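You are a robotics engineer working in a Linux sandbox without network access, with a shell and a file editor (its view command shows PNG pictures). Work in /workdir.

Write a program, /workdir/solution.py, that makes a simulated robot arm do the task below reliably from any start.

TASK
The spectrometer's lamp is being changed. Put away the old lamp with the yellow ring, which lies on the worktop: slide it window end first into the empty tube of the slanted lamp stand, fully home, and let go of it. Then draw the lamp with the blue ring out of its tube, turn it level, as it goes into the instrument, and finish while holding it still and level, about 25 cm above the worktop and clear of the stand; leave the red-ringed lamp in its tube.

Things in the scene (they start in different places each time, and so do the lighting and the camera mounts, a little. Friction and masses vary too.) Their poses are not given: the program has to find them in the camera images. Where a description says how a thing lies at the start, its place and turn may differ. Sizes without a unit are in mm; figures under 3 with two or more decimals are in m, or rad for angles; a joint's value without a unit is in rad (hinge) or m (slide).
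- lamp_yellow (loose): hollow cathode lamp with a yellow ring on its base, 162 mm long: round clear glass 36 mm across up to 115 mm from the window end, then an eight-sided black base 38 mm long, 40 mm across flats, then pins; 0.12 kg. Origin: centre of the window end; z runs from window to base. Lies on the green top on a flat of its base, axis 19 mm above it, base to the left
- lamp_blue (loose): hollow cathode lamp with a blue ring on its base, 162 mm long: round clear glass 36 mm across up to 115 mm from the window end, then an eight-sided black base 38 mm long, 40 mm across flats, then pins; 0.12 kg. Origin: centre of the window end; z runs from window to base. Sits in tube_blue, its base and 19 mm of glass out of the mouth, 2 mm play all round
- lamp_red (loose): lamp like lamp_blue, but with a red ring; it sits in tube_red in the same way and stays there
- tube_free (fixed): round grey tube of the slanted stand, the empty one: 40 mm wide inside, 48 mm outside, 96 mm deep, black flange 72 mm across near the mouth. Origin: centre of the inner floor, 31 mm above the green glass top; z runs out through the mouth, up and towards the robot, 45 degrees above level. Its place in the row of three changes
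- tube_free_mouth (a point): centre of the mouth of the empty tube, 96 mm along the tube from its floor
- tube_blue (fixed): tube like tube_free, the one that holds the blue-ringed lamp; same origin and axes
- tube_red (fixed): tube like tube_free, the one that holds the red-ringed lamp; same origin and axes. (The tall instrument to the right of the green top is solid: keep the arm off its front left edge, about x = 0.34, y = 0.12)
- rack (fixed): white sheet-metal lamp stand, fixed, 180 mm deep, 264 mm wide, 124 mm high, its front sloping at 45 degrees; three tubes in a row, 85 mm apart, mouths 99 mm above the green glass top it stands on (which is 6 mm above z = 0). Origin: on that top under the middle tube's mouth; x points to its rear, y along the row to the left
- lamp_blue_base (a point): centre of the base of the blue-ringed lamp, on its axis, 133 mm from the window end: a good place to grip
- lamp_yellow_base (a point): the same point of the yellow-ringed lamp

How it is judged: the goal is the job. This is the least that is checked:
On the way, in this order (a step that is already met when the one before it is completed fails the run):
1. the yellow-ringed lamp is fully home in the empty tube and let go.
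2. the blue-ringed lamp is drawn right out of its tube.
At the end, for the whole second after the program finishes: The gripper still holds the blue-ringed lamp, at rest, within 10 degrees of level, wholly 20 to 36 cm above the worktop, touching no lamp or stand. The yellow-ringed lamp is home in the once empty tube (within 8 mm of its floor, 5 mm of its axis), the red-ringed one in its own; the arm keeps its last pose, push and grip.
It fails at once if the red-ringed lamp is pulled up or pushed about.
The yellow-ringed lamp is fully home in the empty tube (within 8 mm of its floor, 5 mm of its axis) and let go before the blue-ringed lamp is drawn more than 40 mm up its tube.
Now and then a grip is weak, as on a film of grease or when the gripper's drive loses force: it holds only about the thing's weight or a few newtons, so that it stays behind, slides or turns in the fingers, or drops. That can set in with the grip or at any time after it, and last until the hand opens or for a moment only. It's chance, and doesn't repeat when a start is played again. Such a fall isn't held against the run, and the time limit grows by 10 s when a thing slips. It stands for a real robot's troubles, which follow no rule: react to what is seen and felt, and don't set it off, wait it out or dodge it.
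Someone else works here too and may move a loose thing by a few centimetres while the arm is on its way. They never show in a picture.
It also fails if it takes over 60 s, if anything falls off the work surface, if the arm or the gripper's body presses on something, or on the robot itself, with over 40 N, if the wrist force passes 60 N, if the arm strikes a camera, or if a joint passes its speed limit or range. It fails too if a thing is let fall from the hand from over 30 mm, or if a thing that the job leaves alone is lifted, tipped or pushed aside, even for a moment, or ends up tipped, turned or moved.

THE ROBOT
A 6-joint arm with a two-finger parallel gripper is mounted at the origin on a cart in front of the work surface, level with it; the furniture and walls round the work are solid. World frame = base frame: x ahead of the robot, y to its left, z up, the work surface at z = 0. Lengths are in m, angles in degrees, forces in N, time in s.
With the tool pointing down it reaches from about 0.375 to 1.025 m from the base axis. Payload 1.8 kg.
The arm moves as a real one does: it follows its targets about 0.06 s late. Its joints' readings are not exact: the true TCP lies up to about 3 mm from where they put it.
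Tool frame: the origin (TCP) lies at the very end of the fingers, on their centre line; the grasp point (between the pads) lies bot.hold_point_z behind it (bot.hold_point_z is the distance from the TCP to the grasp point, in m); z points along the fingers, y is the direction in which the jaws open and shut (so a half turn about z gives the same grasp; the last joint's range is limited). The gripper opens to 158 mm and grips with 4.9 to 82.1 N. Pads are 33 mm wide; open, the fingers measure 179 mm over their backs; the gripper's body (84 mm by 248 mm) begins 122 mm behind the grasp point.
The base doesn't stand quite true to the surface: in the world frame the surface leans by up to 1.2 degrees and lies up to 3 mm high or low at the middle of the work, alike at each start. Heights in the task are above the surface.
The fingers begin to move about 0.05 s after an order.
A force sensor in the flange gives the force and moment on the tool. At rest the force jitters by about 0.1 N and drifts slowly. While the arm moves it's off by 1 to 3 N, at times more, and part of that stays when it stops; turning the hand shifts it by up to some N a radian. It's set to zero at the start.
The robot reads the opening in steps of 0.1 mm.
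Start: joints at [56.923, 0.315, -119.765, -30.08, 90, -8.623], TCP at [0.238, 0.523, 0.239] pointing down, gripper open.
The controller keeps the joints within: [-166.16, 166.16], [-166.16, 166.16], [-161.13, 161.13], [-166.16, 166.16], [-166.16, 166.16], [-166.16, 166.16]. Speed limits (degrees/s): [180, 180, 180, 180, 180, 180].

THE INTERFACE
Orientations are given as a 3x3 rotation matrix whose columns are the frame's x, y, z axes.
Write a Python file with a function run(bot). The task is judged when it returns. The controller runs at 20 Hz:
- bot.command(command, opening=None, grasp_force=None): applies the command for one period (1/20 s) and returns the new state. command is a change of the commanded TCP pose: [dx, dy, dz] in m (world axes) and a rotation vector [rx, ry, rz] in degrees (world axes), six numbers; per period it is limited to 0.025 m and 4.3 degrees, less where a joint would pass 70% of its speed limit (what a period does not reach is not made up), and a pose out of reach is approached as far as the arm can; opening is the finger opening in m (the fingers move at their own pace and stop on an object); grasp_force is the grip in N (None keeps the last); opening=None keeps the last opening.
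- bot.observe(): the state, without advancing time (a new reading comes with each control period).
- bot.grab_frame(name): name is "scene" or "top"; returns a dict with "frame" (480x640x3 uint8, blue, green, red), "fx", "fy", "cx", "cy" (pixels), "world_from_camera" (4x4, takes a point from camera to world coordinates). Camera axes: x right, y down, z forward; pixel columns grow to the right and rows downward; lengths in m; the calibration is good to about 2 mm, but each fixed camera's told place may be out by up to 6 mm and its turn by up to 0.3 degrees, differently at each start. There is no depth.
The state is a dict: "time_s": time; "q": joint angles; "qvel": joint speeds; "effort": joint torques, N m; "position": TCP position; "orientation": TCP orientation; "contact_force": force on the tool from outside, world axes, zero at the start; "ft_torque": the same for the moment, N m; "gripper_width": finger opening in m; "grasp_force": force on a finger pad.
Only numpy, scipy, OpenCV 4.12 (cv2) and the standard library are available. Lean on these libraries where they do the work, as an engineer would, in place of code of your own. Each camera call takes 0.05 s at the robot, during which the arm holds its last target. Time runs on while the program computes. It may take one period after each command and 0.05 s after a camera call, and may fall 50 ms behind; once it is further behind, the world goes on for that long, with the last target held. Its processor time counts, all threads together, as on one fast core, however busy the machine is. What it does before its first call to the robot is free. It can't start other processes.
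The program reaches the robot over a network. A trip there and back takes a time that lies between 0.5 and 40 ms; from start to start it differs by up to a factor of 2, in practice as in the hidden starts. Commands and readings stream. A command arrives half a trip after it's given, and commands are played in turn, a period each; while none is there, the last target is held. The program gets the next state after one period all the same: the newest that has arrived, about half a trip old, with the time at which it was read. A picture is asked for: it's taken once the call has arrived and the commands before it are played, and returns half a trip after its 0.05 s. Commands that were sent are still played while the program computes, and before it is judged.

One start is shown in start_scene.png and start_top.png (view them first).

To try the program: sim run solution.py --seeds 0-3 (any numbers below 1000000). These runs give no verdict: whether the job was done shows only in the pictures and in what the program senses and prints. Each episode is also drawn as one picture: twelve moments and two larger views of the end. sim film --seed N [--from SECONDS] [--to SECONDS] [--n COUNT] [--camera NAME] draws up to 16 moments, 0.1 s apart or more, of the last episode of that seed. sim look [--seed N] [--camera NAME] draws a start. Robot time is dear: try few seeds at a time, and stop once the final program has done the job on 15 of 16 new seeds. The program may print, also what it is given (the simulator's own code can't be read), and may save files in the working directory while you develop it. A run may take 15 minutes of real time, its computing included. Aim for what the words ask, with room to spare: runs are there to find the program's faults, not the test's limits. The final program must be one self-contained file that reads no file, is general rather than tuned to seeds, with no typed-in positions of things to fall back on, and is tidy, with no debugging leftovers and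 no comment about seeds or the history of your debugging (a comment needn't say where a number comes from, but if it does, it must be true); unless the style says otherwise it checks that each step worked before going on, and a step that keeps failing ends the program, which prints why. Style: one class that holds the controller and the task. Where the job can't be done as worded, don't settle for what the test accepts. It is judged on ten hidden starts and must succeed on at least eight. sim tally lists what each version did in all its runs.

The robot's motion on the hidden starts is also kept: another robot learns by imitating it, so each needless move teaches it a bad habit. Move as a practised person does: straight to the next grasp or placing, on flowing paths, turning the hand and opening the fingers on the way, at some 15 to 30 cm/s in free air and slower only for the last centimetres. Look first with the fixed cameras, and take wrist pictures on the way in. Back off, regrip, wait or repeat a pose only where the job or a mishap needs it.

View /workdir/start_scene.png

View /workdir/start_top.png

```bash
cd /workdir; ls -la; sim --help; sim run --help; sim look --help; sim film --help; nproc; python3 -V
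```

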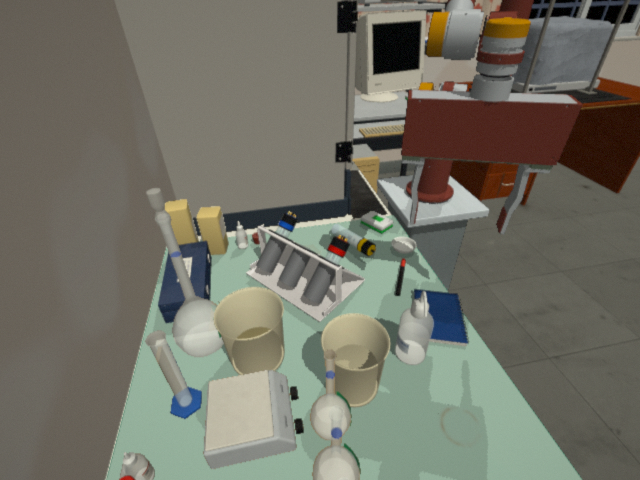

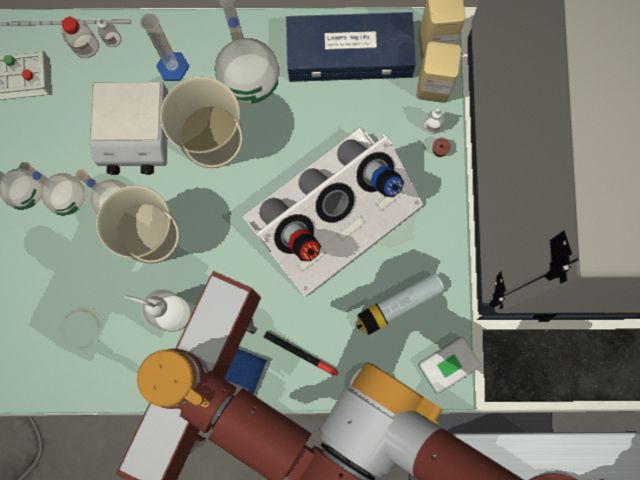

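```text
total 868
drwxr-xr-x  3 agent agent   4096 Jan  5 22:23 .
drwxr-xr-x 23 root  root    4096 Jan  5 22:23 ..
drwxr-xr-x  2 agent agent   4096 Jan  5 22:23 pics
-rw-r--r--  1 agent agent 434848 Jan  1  1970 start_scene.png
-rw-r--r--  1 agent agent 435877 Jan  1  1970 start_top.png
usage: sim [-h] {run,look,film,tally} ...

positional arguments:
  {run,look,film,tally}

options:
  -h, --help            show this help message and exit
usage: sim run [-h] [--seeds SEEDS] [--film] program

positional arguments:
  program

options:
  -h, --help     show this help message and exit
  --seeds SEEDS
  --film
usage: sim look [-h] [--seed SEED] [--camera CAMERA]

options:
  -h, --help       show this help message and exit
  --seed SEED
  --camera CAMERA
usage: sim film [-h] [--seed SEED] [--from START] [--to STOP] [--n N]
                [--camera CAMERA]

options:
  -h, --help       show this help message and exit
  --seed SEED
  --from START
  --to STOP
  --n N
  --camera CAMERA
4
Python 3.13.15
```

```bash
cd /workdir; mkdir -p data; cat > grab.py <<'E'
import numpy as np, pickle, time, os
def run(bot):
    s=bot.observe()
    d={n:bot.grab_frame(n) for n in ("scene","top")}
    d['s']=s
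    k=len(os.listdir('data'))
    pickle.dump(d,open('data/g%d.pkl'%time.time_ns(),'wb'))
    np.set_printoptions(precision=4,suppress=True)
    print(bot.hold_point_z,s)
    for n in ("scene","top"): print({k:v for k,v in d[n].items() if k!='frame'})
    print([a for a in dir(bot) if not a.startswith('_')])
E
sim run grab.py --seeds 0-1; ls data pics; sim look --seed 2; ls pics
```

```text
seed 0: ran (1.45 s)
  peaks (forces smoothed over 0.04 s; joint_speed as a share of its limit): {'wrist_N': 0.34, 'joint_speed': 0.0}
  printed:
    0.0115 {'time_s': 0.0, 'q': array([  56.933 ,    0.6036, -119.7916,  -29.7019,   90.016 ,   -8.6252]), 'qvel': array([-0.0655, -0.0595, -0.3628,  0.016 , -0.49  ,  0.0075]), 'effort': array([ -0.2199, -25.0118,  31.5702,  -5.5221,  -0.0487,   0.0243]), 'position': array([0.2364, 0.5213, 0.2341]), 'orientation': array([[ 0.4137,  0.9104, -0.0068],
           [ 0.9103, -0.4138, -0.01  ],
           [-0.0119, -0.0021, -0.9999]]), 'contact_force': array([0., 0., 0.]), 'ft_torque': array([-0.0001, -0.0011,  0.0006]), 'grasp_force': 0.0, 'gripper_width': 0.15792}
    {'fx': 341.7043735363169, 'fy': 341.7043735363169, 'cx': 319.3516868050148, 'cy': 239.7800768721938, 'world_from_camera': array([[-0.9752,  0.1366, -0.1742,  0.6207],
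           [ 0.2213,  0.5785, -0.7851,  1.006 ],
           [-0.0065, -0.8042, -0.5944,  0.6043],
           [ 0.    ,  0.    ,  0.    ,  1.    ]])}
    {'fx': 815.0409267674073, 'fy': 815.0409267674073, 'cx': 339.88852113079497, 'cy': 227.6689791078579, 'world_from_camera': array([[ 0.0026, -0.984 ,  0.1784,  0.2708],
           [-1.    , -0.0011,  0.0084,  0.3587],
           [-0.0081, -0.1784, -0.9839,  1.396 ],
           [ 0.    ,  0.    ,  0.    ,  1.    ]])}
    ['Unreachable', 'command', 'grab_frame', 'hold_point_z', 'observe']
seed 1: ran (1.43 s)
  peaks (forces smoothed over 0.04 s; joint_speed as a share of its limit): {'wrist_N': 0.34, 'joint_speed': 0.0}
  printed:
    0.0115 {'time_s': 0.0, 'q': array([  56.934 ,    0.6045, -119.793 ,  -29.7029,   90.0163,   -8.6226]), 'qvel': array([-0.2064,  0.0398, -0.3327,  0.0923, -0.098 ,  0.1852]), 'effort': array([ -0.2067, -25.0915,  31.6003,  -5.5131,   0.0184,   0.0565]), 'position': array([0.2364, 0.5213, 0.2341]), 'orientation': array([[ 0.4138,  0.9104, -0.0069],
           [ 0.9103, -0.4138, -0.01  ],
           [-0.0119, -0.0021, -0.9999]]), 'contact_force': array([0., 0., 0.]), 'ft_torque': array([0.0122, 0.0082, 0.0046]), 'grasp_force': 0.0, 'gripper_width': 0.15792}
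    {'fx': 341.7043735363169, 'fy': 341.7043735363169, 'cx': 319.3516868050148, 'cy': 239.7800768721938, 'world_from_camera': array([[-0.9851,  0.0989, -0.1404,  0.6369],
           [ 0.1716,  0.6041, -0.7783,  1.0243],
           [ 0.0079, -0.7908, -0.612 ,  0.607 ],
           [ 0.    ,  0.    ,  0.    ,  1.    ]])}
    {'fx': 815.0409267674073, 'fy': 815.0409267674073, 'cx': 339.88852113079497, 'cy': 227.6689791078579, 'world_from_camera': array([[-0.0191, -0.9879,  0.1542,  0.2705],
           [-0.9998,  0.0199,  0.0037,  0.3481],
           [-0.0067, -0.1541, -0.988 ,  1.3914],
           [ 0.    ,  0.    ,  0.    ,  1.    ]])}
    ['Unreachable', 'command', 'grab_frame', 'hold_point_z', 'observe']
2 run
data:
g1799188108266203181.pkl
g1799188108344606056.pkl

pics:
picture: /workdir/pics/look_1.png
look_1.png
```

```bash
cd /workdir; rm data/*; sed -i '/print/d' grab.py; for i in $(seq 0 15); do sim run grab.py --seeds $i >/dev/null; mv data/g*.pkl data/s$i.pkl; done; ls data pics
cat > mont.py <<'E'
import pickle,cv2,numpy as np
D=[pickle.load(open(f'data/s{i}.pkl','rb')) for i in range(16)]
for k in range(2):
  cv2.imwrite(f'm_top{k}.png',np.vstack([np.hstack([D[k*6+r*3+c]['top']['frame'] for c in range(3)]) for r in range(2)]))
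cv2.imwrite(f'm_sc.png',np.vstack([np.hstack([cv2.resize(D[r*4+c]['scene']['frame'][170:350,200:440],None,fx=2,fy=2,interpolation=cv2.INTER_CUBIC) for c in range(4)]) for r in range(4)]))
E
python3 mont.py
```

View /workdir/m_top0.png

View /workdir/m_top1.png

View /workdir/m_sc.png

```text
data:
s0.pkl
s1.pkl
s10.pkl
s11.pkl
s12.pkl
s13.pkl
s14.pkl
s15.pkl
s2.pkl
s3.pkl
s4.pkl
s5.pkl
s6.pkl
s7.pkl
s8.pkl
s9.pkl

pics:
look_1.png
```

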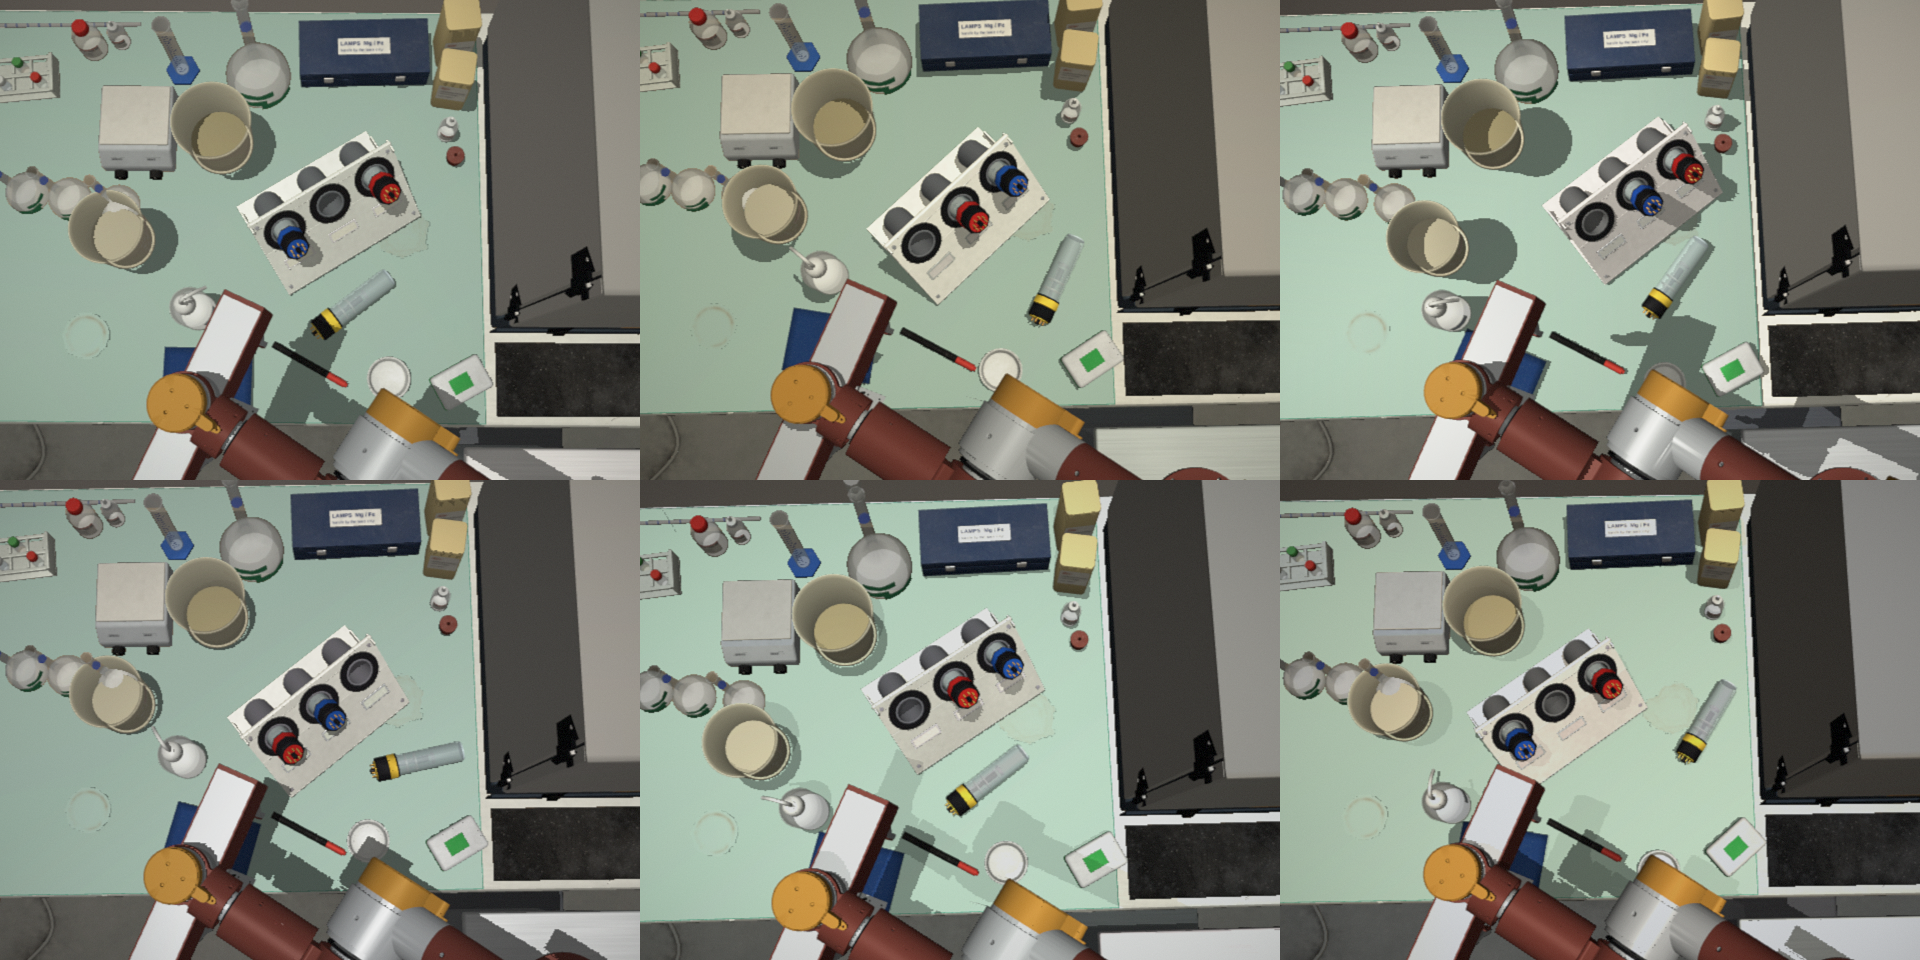

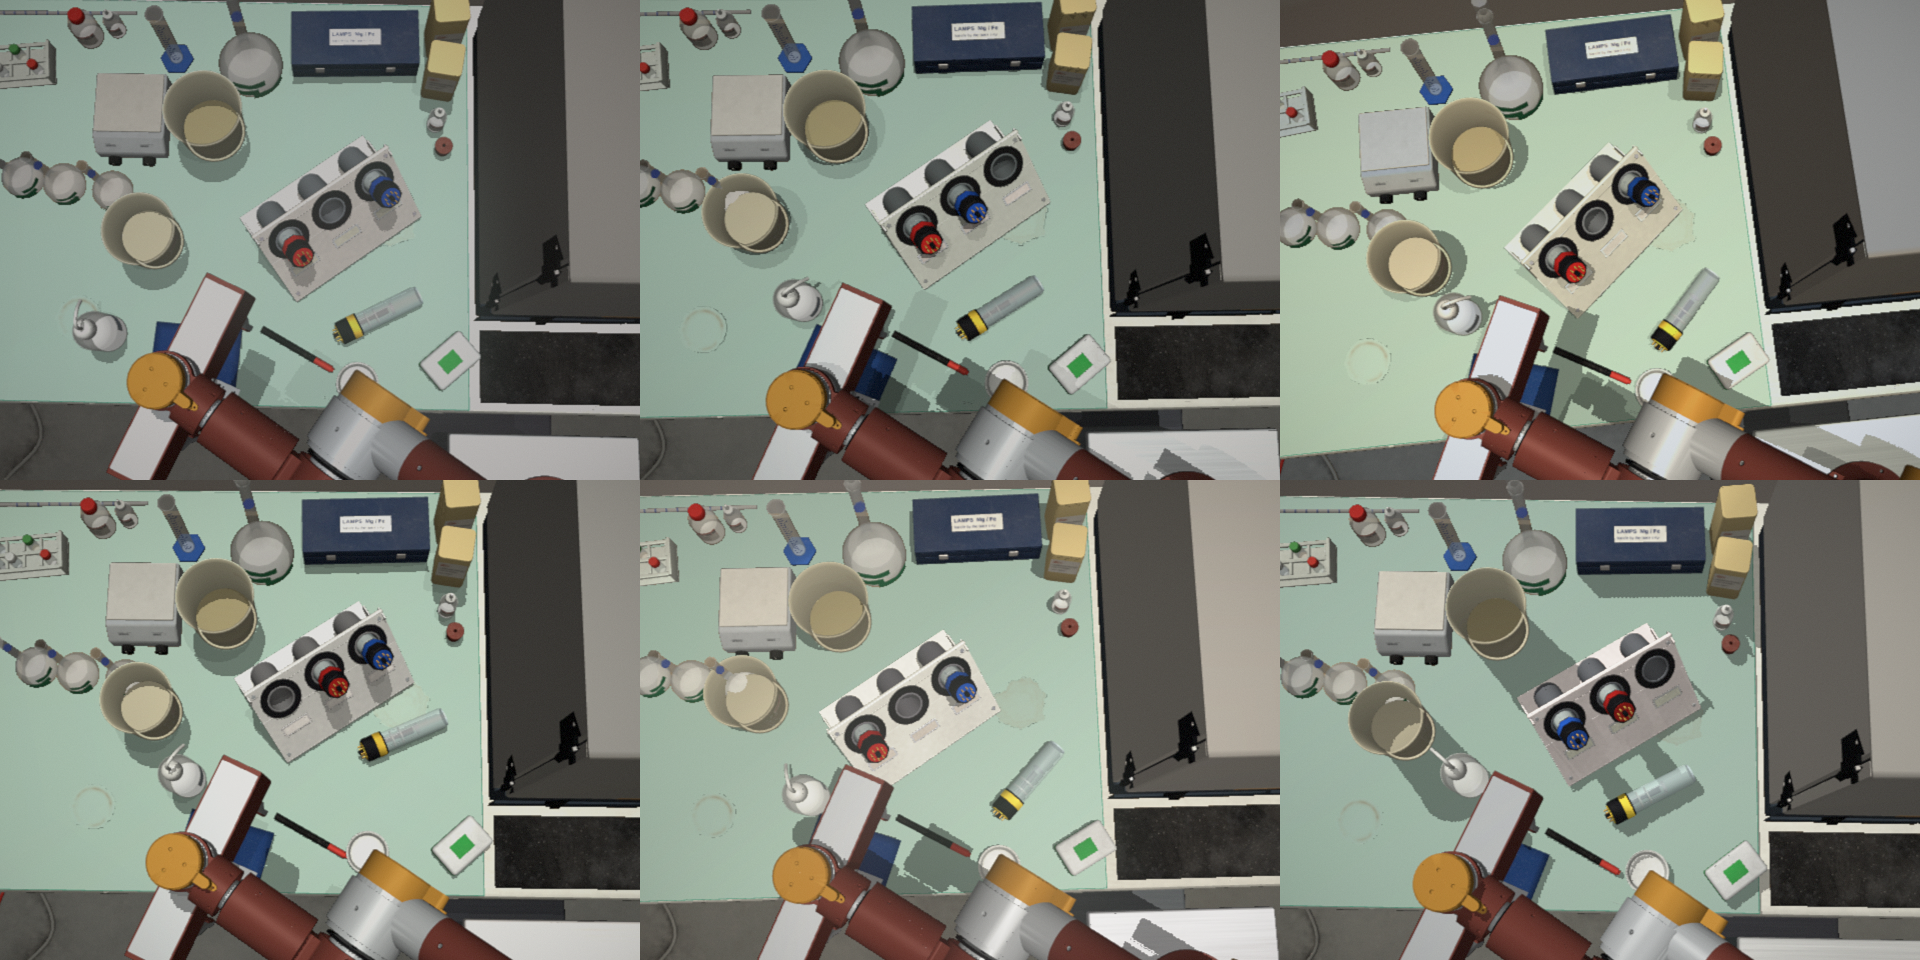

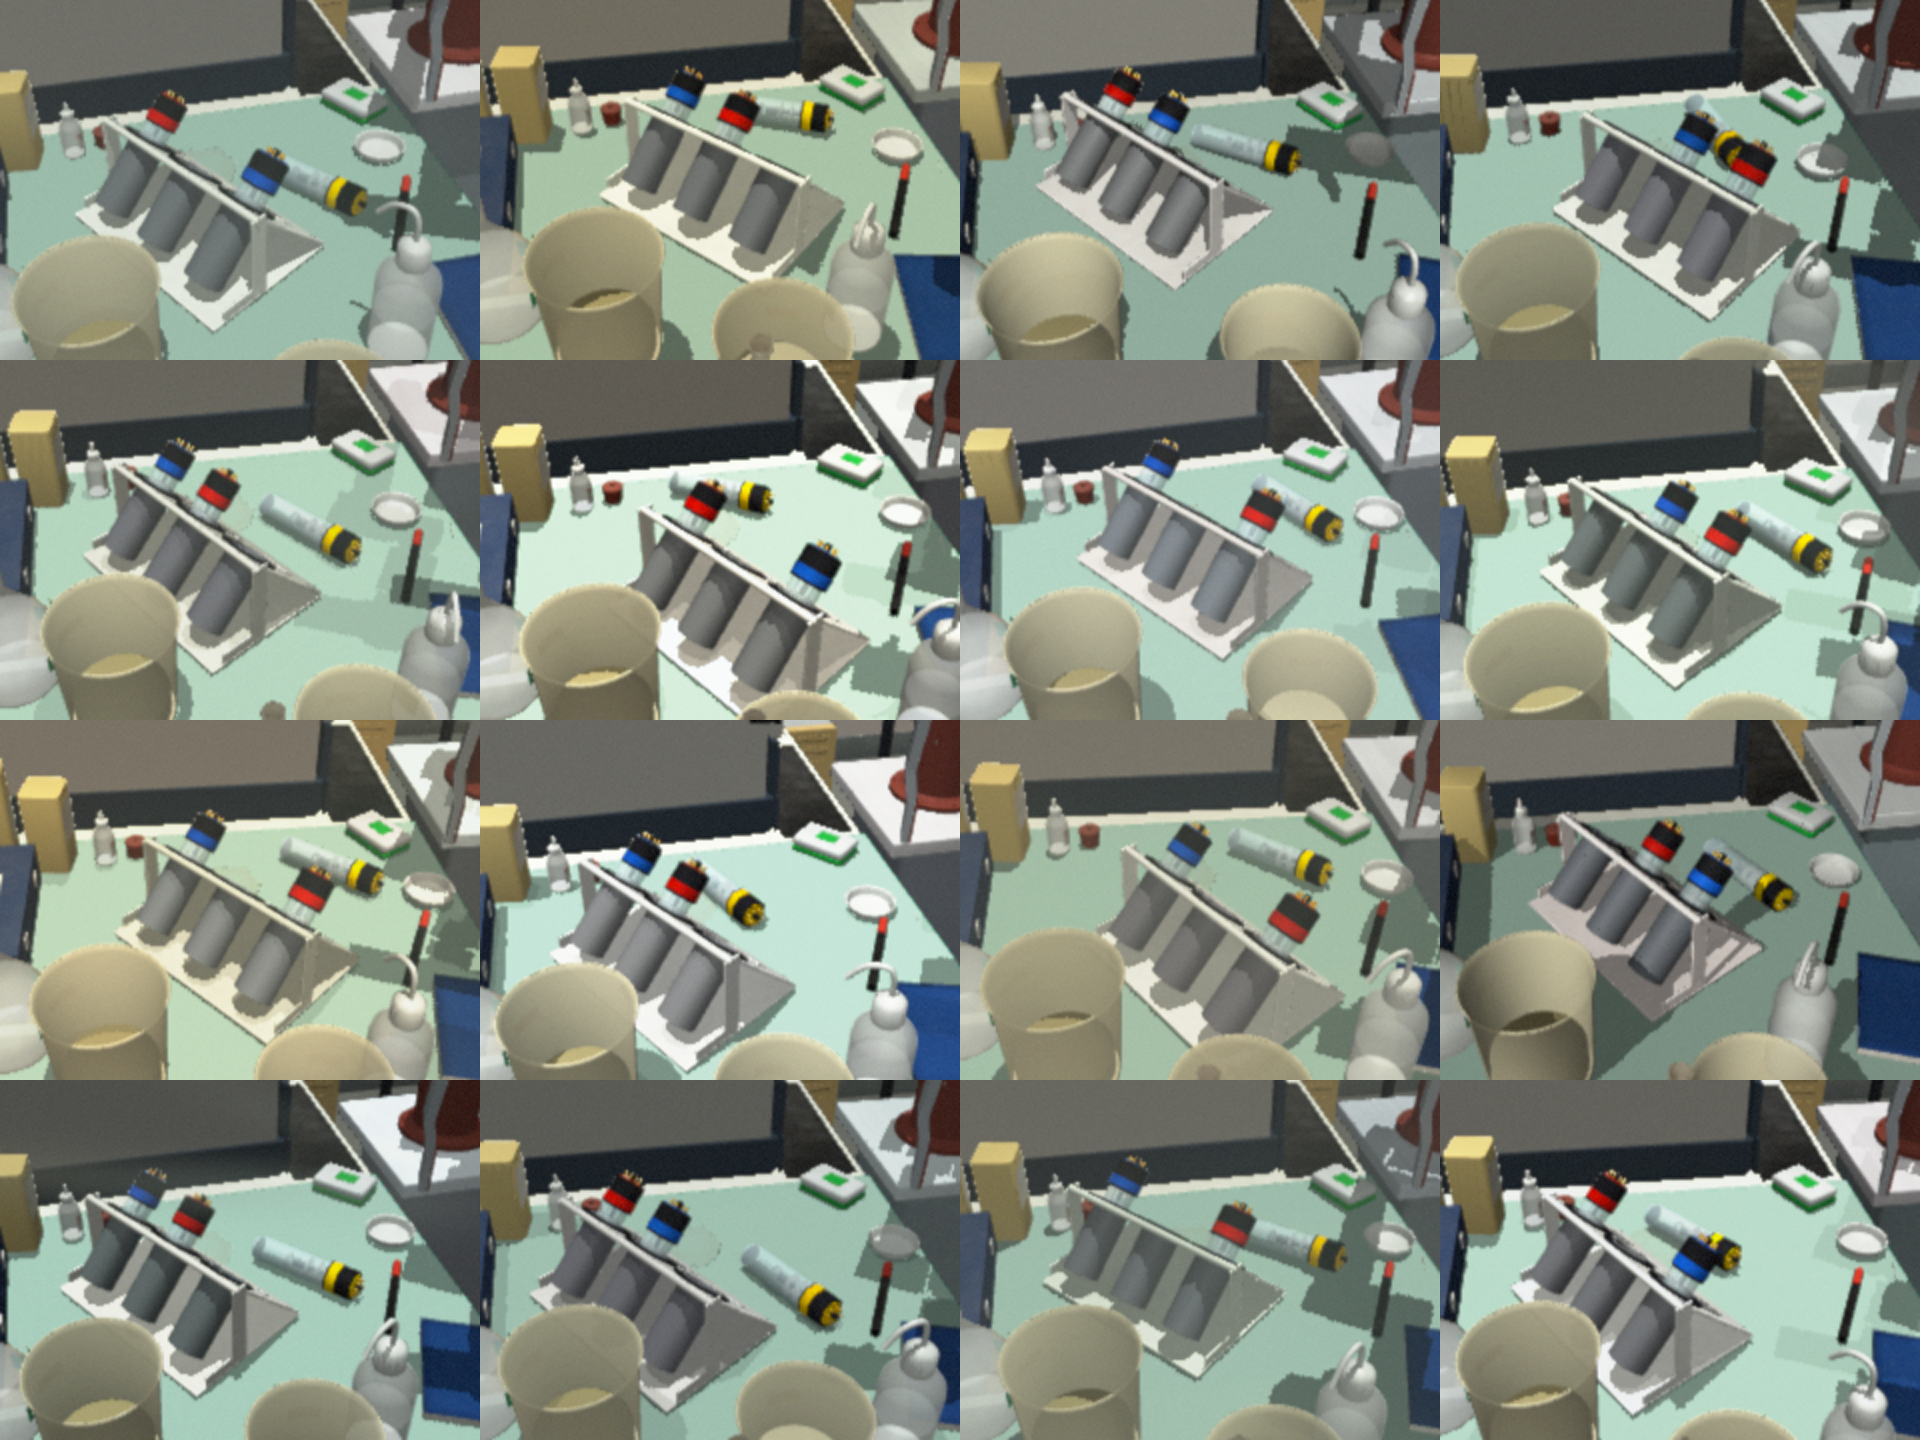

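```bash
cd /workdir; cat > z.py <<'E'
import pickle,cv2,numpy as np
D=[pickle.load(open(f'data/s{i}.pkl','rb')) for i in range(16)]
cv2.imwrite('z1.png',cv2.resize(D[0]['top']['frame'][120:350,220:440],None,fx=6,fy=6,interpolation=cv2.INTER_CUBIC))
cv2.imwrite('z2.png',cv2.resize(D[4]['scene']['frame'][0:340,220:620],None,fx=4,fy=4,interpolation=cv2.INTER_CUBIC))
def bp(c,u,v,z):
    T=c['world_from_camera'];d=T[:3,:3]@[(u-c['cx'])/c['fx'],(v-c['cy'])/c['fy'],1];return (T[:3,3]+d*(z-T[2,3])/d[2]).round(3)
c=D[0]['top']
for n,u,v,z in [('mid',330,202,.105),('ring',331,318,.025),('win',392,276,.025),('pen',345,383,.01),('pen',275,345,.01),('dish',390,377,.01),('box',460,383,.02),('bottle',190,300,.12),('beaker',105,228,.15),('beaker2',212,120,.15),('instr',490,328,0.0),('instr',483,70,0.)]: print(n,bp(c,u,v,z))
E
python3 z.py
```

View /workdir/z1.png

View /workdir/z2.png

```text
mid [0.547 0.386 0.105]
ring [0.365 0.385 0.025]
win [0.436 0.282 0.025]
pen [0.258 0.361 0.01 ]
pen [0.321 0.479 0.01 ]
dish [0.268 0.286 0.01 ]
box [0.259 0.171 0.02 ]
bottle [0.387 0.604 0.12 ]
beaker [0.496 0.735 0.15 ]
beaker2 [0.671 0.574 0.15 ]
instr [0.351 0.115 0.   ]
instr [0.813 0.114 0.   ]
```

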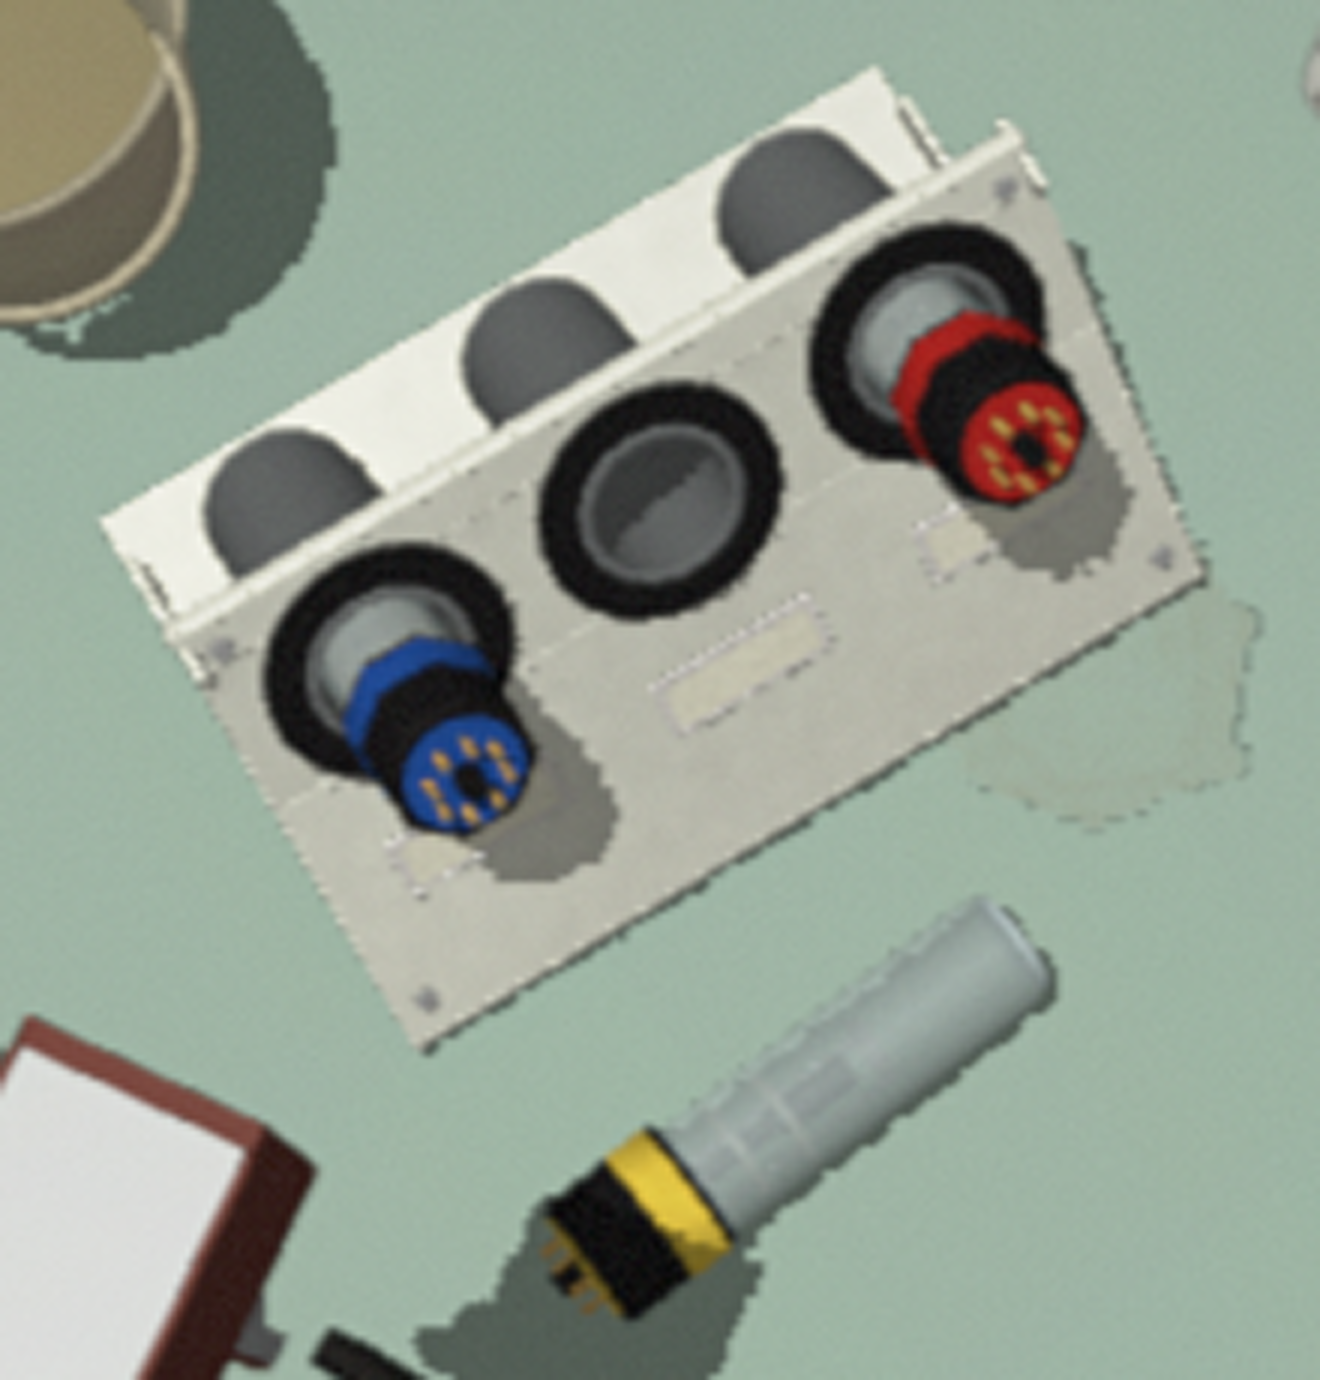

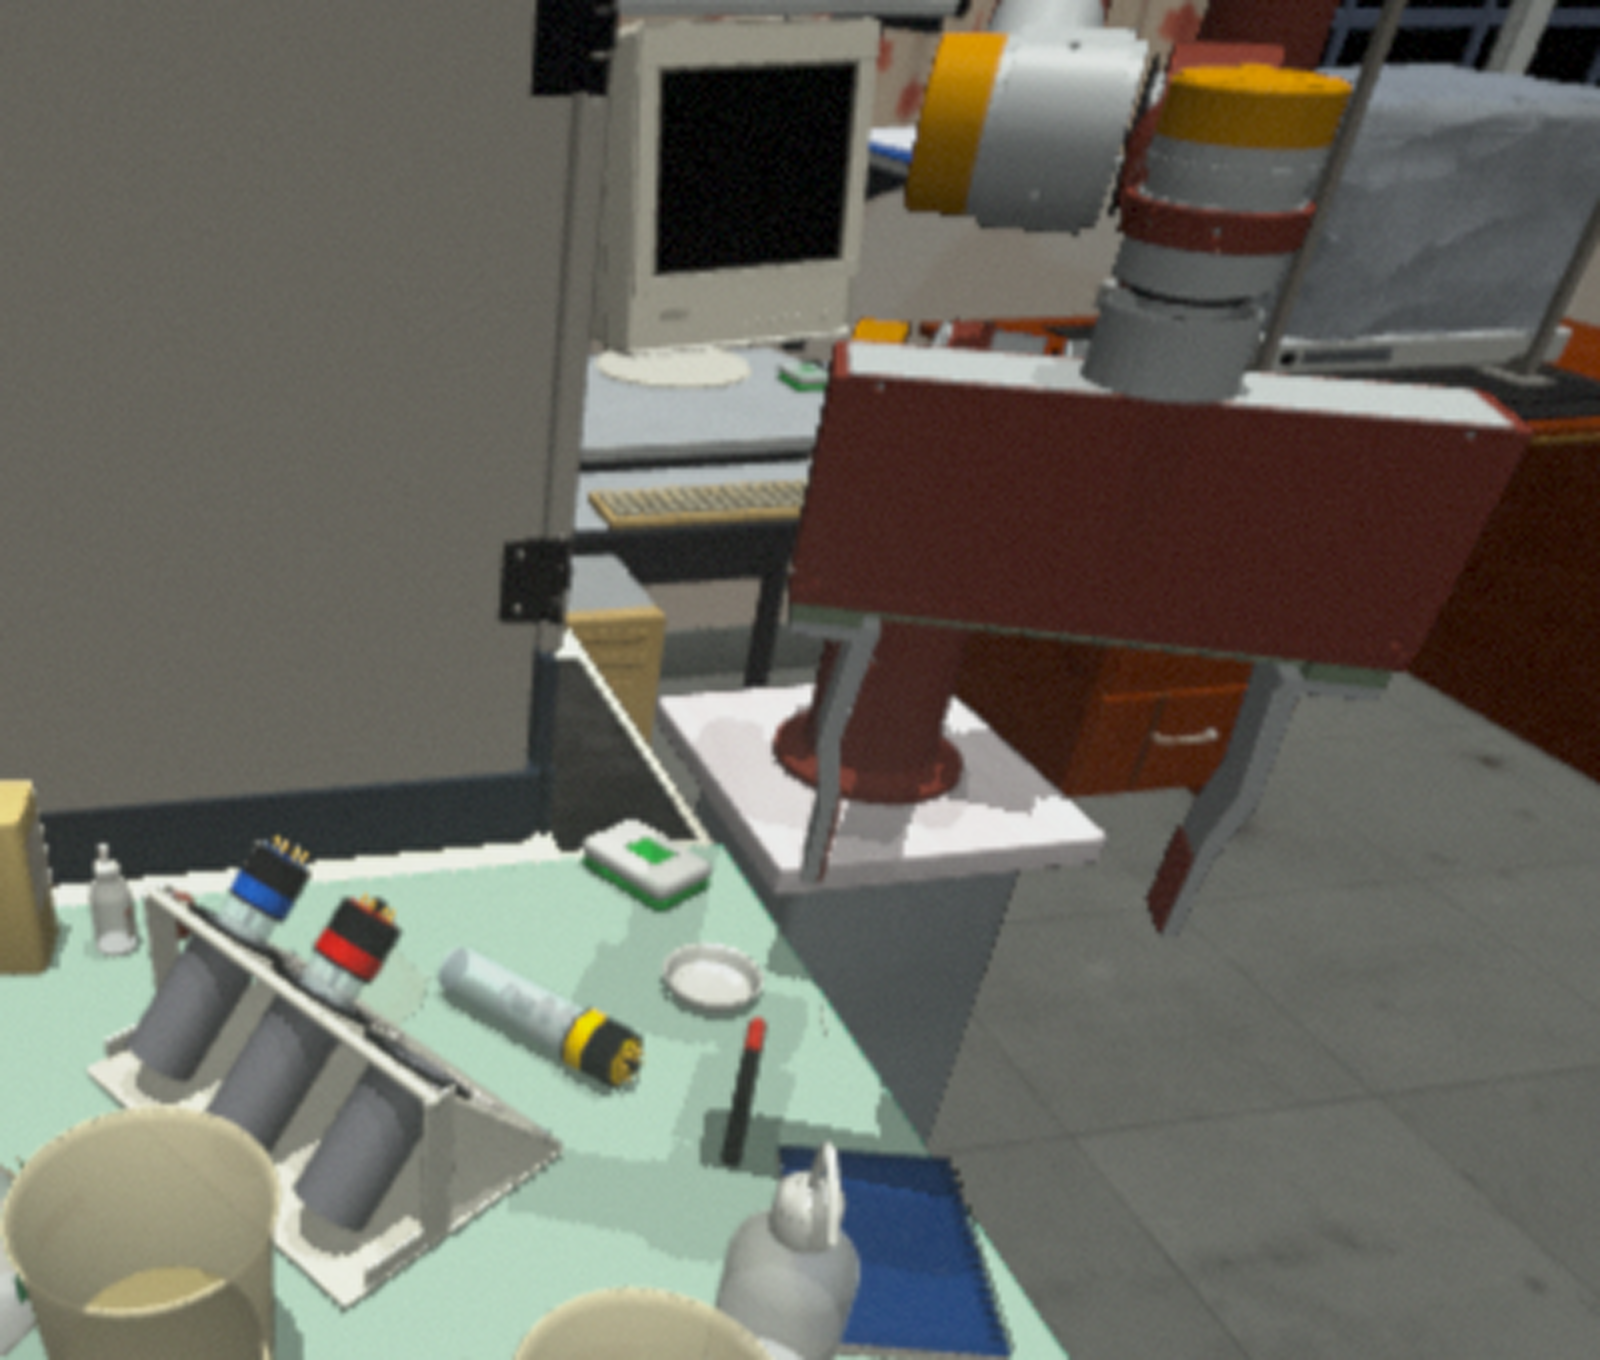

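```bash
cd /workdir; cat > explore.py <<'E'
import numpy as np, pickle
from scipy.spatial.transform import Rotation as Ro
def ori(yaw,pitch=0,roll=0):
    return Ro.from_euler('ZYX',[yaw,-pitch,roll],degrees=True).as_matrix()@np.diag([1,-1,-1.])
def run(bot):
    s=bot.observe(); p=s['position'].copy(); R=s['orientation'].copy(); log=[];fr=[]
    for P,Q in [((.3,.47,.25),ori(-55,30)),((.36,.42,.25),ori(-20,10,10)),((.42,.42,.26),ori(33)),((.47,.42,.26),ori(33,-20,-15)),((.42,.40,.27),ori(40,40))]:
        P=np.array(P);rv=Ro.from_matrix(Q@R.T).as_rotvec(degrees=True)
        n=int(max(np.linalg.norm(rv)/2.2,np.linalg.norm(P-p)/.007,12))
        t=np.linspace(0,1,n+1);u=np.diff(3*t*t-2*t**3)
        for d in list(u)+[0]*10:
            s=bot.command(np.r_[(P-p)*d,rv*d],opening=.07);log.append((np.r_[(P-p)*d,rv*d],s))
        p,R=P,Q
        fr.append(dict(s=s,**{n:bot.grab_frame(n) for n in('top','scene')}))
        print(s['time_s'],s['q'].round(1),(s['position']-P).round(4),Ro.from_matrix(s['orientation']@R.T).as_rotvec(degrees=True).round(2),s['contact_force'].round(2),s['ft_torque'].round(3))
    pickle.dump((log,fr),open('data/ex.pkl','wb'))
E
sim run explore.py --seeds 0; python3 -c "
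import pickle,cv2,numpy as np
log,fr=pickle.load(open('data/ex.pkl','rb'))
cv2.imwrite('z1.png',np.vstack([np.hstack([fr[i][n]['frame'] for i in (0,2,3,4)]) for n in ('top','scene')]))
np.set_printoptions(precision=4,suppress=True,linewidth=200)
for c,s in log[:20]+log[60:90]: print(round(s['time_s'],3),s['position'],s['contact_force'],s['ft_torque'],s['gripper_width'])
"
```

View /workdir/z1.png

```text
seed 0: ran (11.52 s)
  peaks (forces smoothed over 0.04 s; joint_speed as a share of its limit): {'wrist_N': 2.64, 'joint_speed': 0.63}
  printed:
    3.2417 [  62.7    7.1 -108.3   -9.9   63.2  121.5] [0.0014 0.0021 0.0043] [-0.6  -0.3  -0.07] [  5.96 -17.53   5.54] [ 0.126  0.216 -0.269]
    4.8917 [  43.1   -7.  -133.1  -49.8   85.    61.9] [0.0026 0.0013 0.0044] [-0.38 -0.6  -0.28] [  9.3  -12.22   2.2 ] [-0.578  0.059 -0.246]
    6.7417 [  36.8    1.  -115.5  -27.2   89.9    3.8] [0.0013 0.0022 0.0044] [ 0.31 -0.66  0.01] [ 5.42 -2.33 -0.02] [-0.124 -0.155 -0.036]
    8.0 [ 40.1  18.9 -87.2   4.8  77.3   6.7] [0.0027 0.0026 0.0048] [ 0.39 -0.63  0.18] [ 4.9  -3.67 -4.27] [ 0.528 -0.425  0.048]
    10.0583 [  32.7    4.1 -149.2 -103.8   94.6   -5.5] [0.0016 0.0025 0.0054] [ 0.4  -0.65 -0.08] [ 3.07 -2.74  7.48] [-0.66   0.687 -0.083]
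seed 0 drawn, picture: /workdir/pics/film_19_0.png
1 run
0.042 [0.2365 0.5212 0.234 ] [ 0.6679 -0.334  -0.1115] [-0.0262 -0.0318 -0.0004] 0.15792
0.092 [0.2364 0.5212 0.2339] [ 0.1723 -0.2401 -0.0972] [-0.0143 -0.014  -0.0019] 0.15576
0.142 [0.2364 0.5213 0.234 ] [ 0.2157 -0.0308 -0.1763] [-0.0285  0.0045  0.0133] 0.14568
0.192 [0.2373 0.5215 0.2344] [-0.3607  0.3585 -0.7496] [-0.0054  0.0164 -0.0033] 0.13248000000000001
0.242 [0.239  0.5219 0.2356] [-0.0586 -0.2994 -1.6224] [-0.0519  0.0184  0.0117] 0.11808
0.292 [0.241  0.5229 0.2381] [ 0.8414 -0.3786  0.0133] [ 0.0106 -0.0138  0.0079] 0.10332000000000001
0.342 [0.2426 0.5232 0.2399] [0.69   0.2117 1.0415] [-0.0176 -0.0593  0.009 ] 0.08844
0.392 [0.2432 0.5225 0.24  ] [ 0.4895 -0.0303  0.6202] [-0.0057 -0.0067  0.0085] 0.07668
0.442 [0.2437 0.5214 0.2396] [ 0.9583 -0.5734 -0.3075] [-0.0316  0.0252  0.0007] 0.07236000000000001
0.492 [0.2446 0.5205 0.2396] [ 1.485  -0.0458 -0.4262] [-0.0326  0.0238  0.0014] 0.0708
0.542 [0.2456 0.5198 0.24  ] [ 1.4102 -0.4971 -0.592 ] [-0.0519  0.0353 -0.0108] 0.07032000000000001
0.592 [0.2467 0.5191 0.2404] [ 1.6021 -0.0385 -0.7203] [-0.0333  0.023  -0.029 ] 0.07008
0.642 [0.2478 0.5182 0.2407] [ 2.46   -0.1252  0.4932] [-0.0414  0.0111 -0.0226] 0.07008
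0.692 [0.2489 0.5172 0.241 ] [ 2.1627 -0.5053  0.0558] [-0.0473  0.049  -0.012 ] 0.06996000000000001
0.742 [0.2501 0.5162 0.2413] [ 2.6894 -1.1094 -0.0842] [-0.0399  0.0377 -0.0186] 0.06996000000000001
0.792 [0.2514 0.5151 0.2416] [ 3.4536 -0.7741  0.109 ] [-0.0531  0.0636 -0.0268] 0.06996000000000001
0.842 [0.2527 0.514  0.242 ] [ 4.0478 -1.9877  0.5241] [-0.0573  0.0599 -0.0337] 0.06996000000000001
0.892 [0.2541 0.5129 0.2423] [ 4.3472 -2.1519 -0.1652] [-0.0546  0.0792 -0.0355] 0.06996000000000001
0.942 [0.2555 0.5117 0.2427] [ 4.7319 -3.0387  0.3564] [-0.0637  0.0789 -0.0378] 0.06996000000000001
0.992 [0.257  0.5105 0.2431] [ 5.6969 -2.1318  0.3954] [-0.0412  0.0701 -0.0487] 0.06996000000000001
3.042 [0.301  0.4726 0.2545] [  5.8733 -17.3028   5.6379] [ 0.1261  0.2266 -0.2588] 0.06996000000000001
3.092 [0.3011 0.4724 0.2544] [  6.1219 -17.1205   5.4693] [ 0.1173  0.2279 -0.2725] 0.06996000000000001
3.142 [0.3013 0.4722 0.2543] [  6.1697 -17.5688   5.4228] [ 0.1251  0.2178 -0.2728] 0.06996000000000001
3.192 [0.3014 0.4722 0.2543] [  6.1558 -17.723    5.3927] [ 0.1166  0.2114 -0.2631] 0.06996000000000001
3.242 [0.3014 0.4721 0.2543] [  5.959  -17.5348   5.542 ] [ 0.1263  0.2163 -0.2694] 0.06996000000000001
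3.442 [0.3015 0.472  0.2542] [  5.9045 -17.6423   5.4979] [ 0.1125  0.2236 -0.2925] 0.06996000000000001
3.492 [0.3016 0.4719 0.2543] [  5.1834 -16.9731   5.6227] [ 0.1403  0.2671 -0.3056] 0.06996000000000001
3.542 [0.303  0.4721 0.2541] [  5.4248 -14.9893   4.9642] [ 0.3227  0.2838 -0.229 ] 0.06996000000000001
3.592 [0.3055 0.4707 0.2536] [  6.0814 -15.9577   4.8595] [ 0.2076  0.2131 -0.2342] 0.06996000000000001
3.642 [0.3076 0.4687 0.2532] [  5.6009 -16.3557   4.0237] [ 0.1704  0.2774 -0.2612] 0.06996000000000001
3.692 [0.3101 0.4665 0.2531] [  5.4611 -16.2178   4.7924] [ 0.1507  0.3156 -0.2799] 0.06996000000000001
3.742 [0.3136 0.4635 0.2533] [  5.7473 -16.1416   4.6987] [ 0.0721  0.288  -0.2664] 0.06996000000000001
3.792 [0.3174 0.4603 0.2535] [  6.5564 -16.3784   4.9265] [-0.0053  0.2621 -0.2699] 0.06996000000000001
3.842 [0.3213 0.4568 0.2536] [  6.8294 -15.4834   4.7395] [-0.053   0.2763 -0.2822] 0.06996000000000001
3.892 [0.3256 0.453  0.2537] [  7.3523 -15.2474   3.7566] [-0.1042  0.2624 -0.2696] 0.06996000000000001
3.942 [0.3301 0.4491 0.2538] [  6.9758 -14.7864   3.203 ] [-0.1912  0.2377 -0.2667] 0.06996000000000001
3.992 [0.3346 0.4452 0.254 ] [  7.3447 -14.1411   4.5632] [-0.2337  0.2446 -0.2681] 0.06996000000000001
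4.042 [0.3392 0.4412 0.254 ] [  7.9081 -14.691    4.0764] [-0.2971  0.2124 -0.2695] 0.06996000000000001
4.092 [0.3437 0.4374 0.254 ] [  8.4813 -14.5472   3.5229] [-0.3699  0.1844 -0.2542] 0.06996000000000001
4.142 [0.348  0.4338 0.2541] [  8.5763 -14.9015   2.912 ] [-0.4229  0.1389 -0.2507] 0.06996000000000001
4.192 [0.3521 0.4303 0.2541] [  9.2515 -14.6033   3.0535] [-0.4959  0.1018 -0.2628] 0.06996000000000001
4.242 [0.3557 0.4272 0.2541] [  9.449  -14.3471   3.4481] [-0.5594  0.0616 -0.2768] 0.06996000000000001
4.292 [0.3589 0.4245 0.2541] [  9.2618 -13.491    2.6308] [-0.5965  0.0378 -0.2807] 0.06996000000000001
4.342 [0.3615 0.4224 0.2542] [  9.154  -13.8189   1.9769] [-0.629   0.0188 -0.2648] 0.06996000000000001
4.392 [0.3634 0.4207 0.2542] [  9.4736 -13.2736   2.2878] [-0.6714 -0.0086 -0.2877] 0.06996000000000001
4.442 [0.3645 0.4198 0.2542] [ 10.5012 -13.783    2.2639] [-0.7227 -0.0749 -0.2936] 0.06996000000000001
4.492 [0.3643 0.4204 0.2543] [  9.829  -12.5773   2.3832] [-0.6106 -0.0138 -0.263 ] 0.06996000000000001
4.542 [0.3634 0.4215 0.2545] [  8.4592 -11.2915   2.5915] [-0.459   0.1328 -0.2131] 0.06996000000000001
4.592 [0.3636 0.4213 0.2546] [  9.4333 -12.3295   2.4671] [-0.5624  0.0539 -0.2476] 0.06996000000000001
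4.642 [0.3635 0.4212 0.2545] [  9.5318 -12.6408   2.4886] [-0.5921  0.0383 -0.2454] 0.06996000000000001
```

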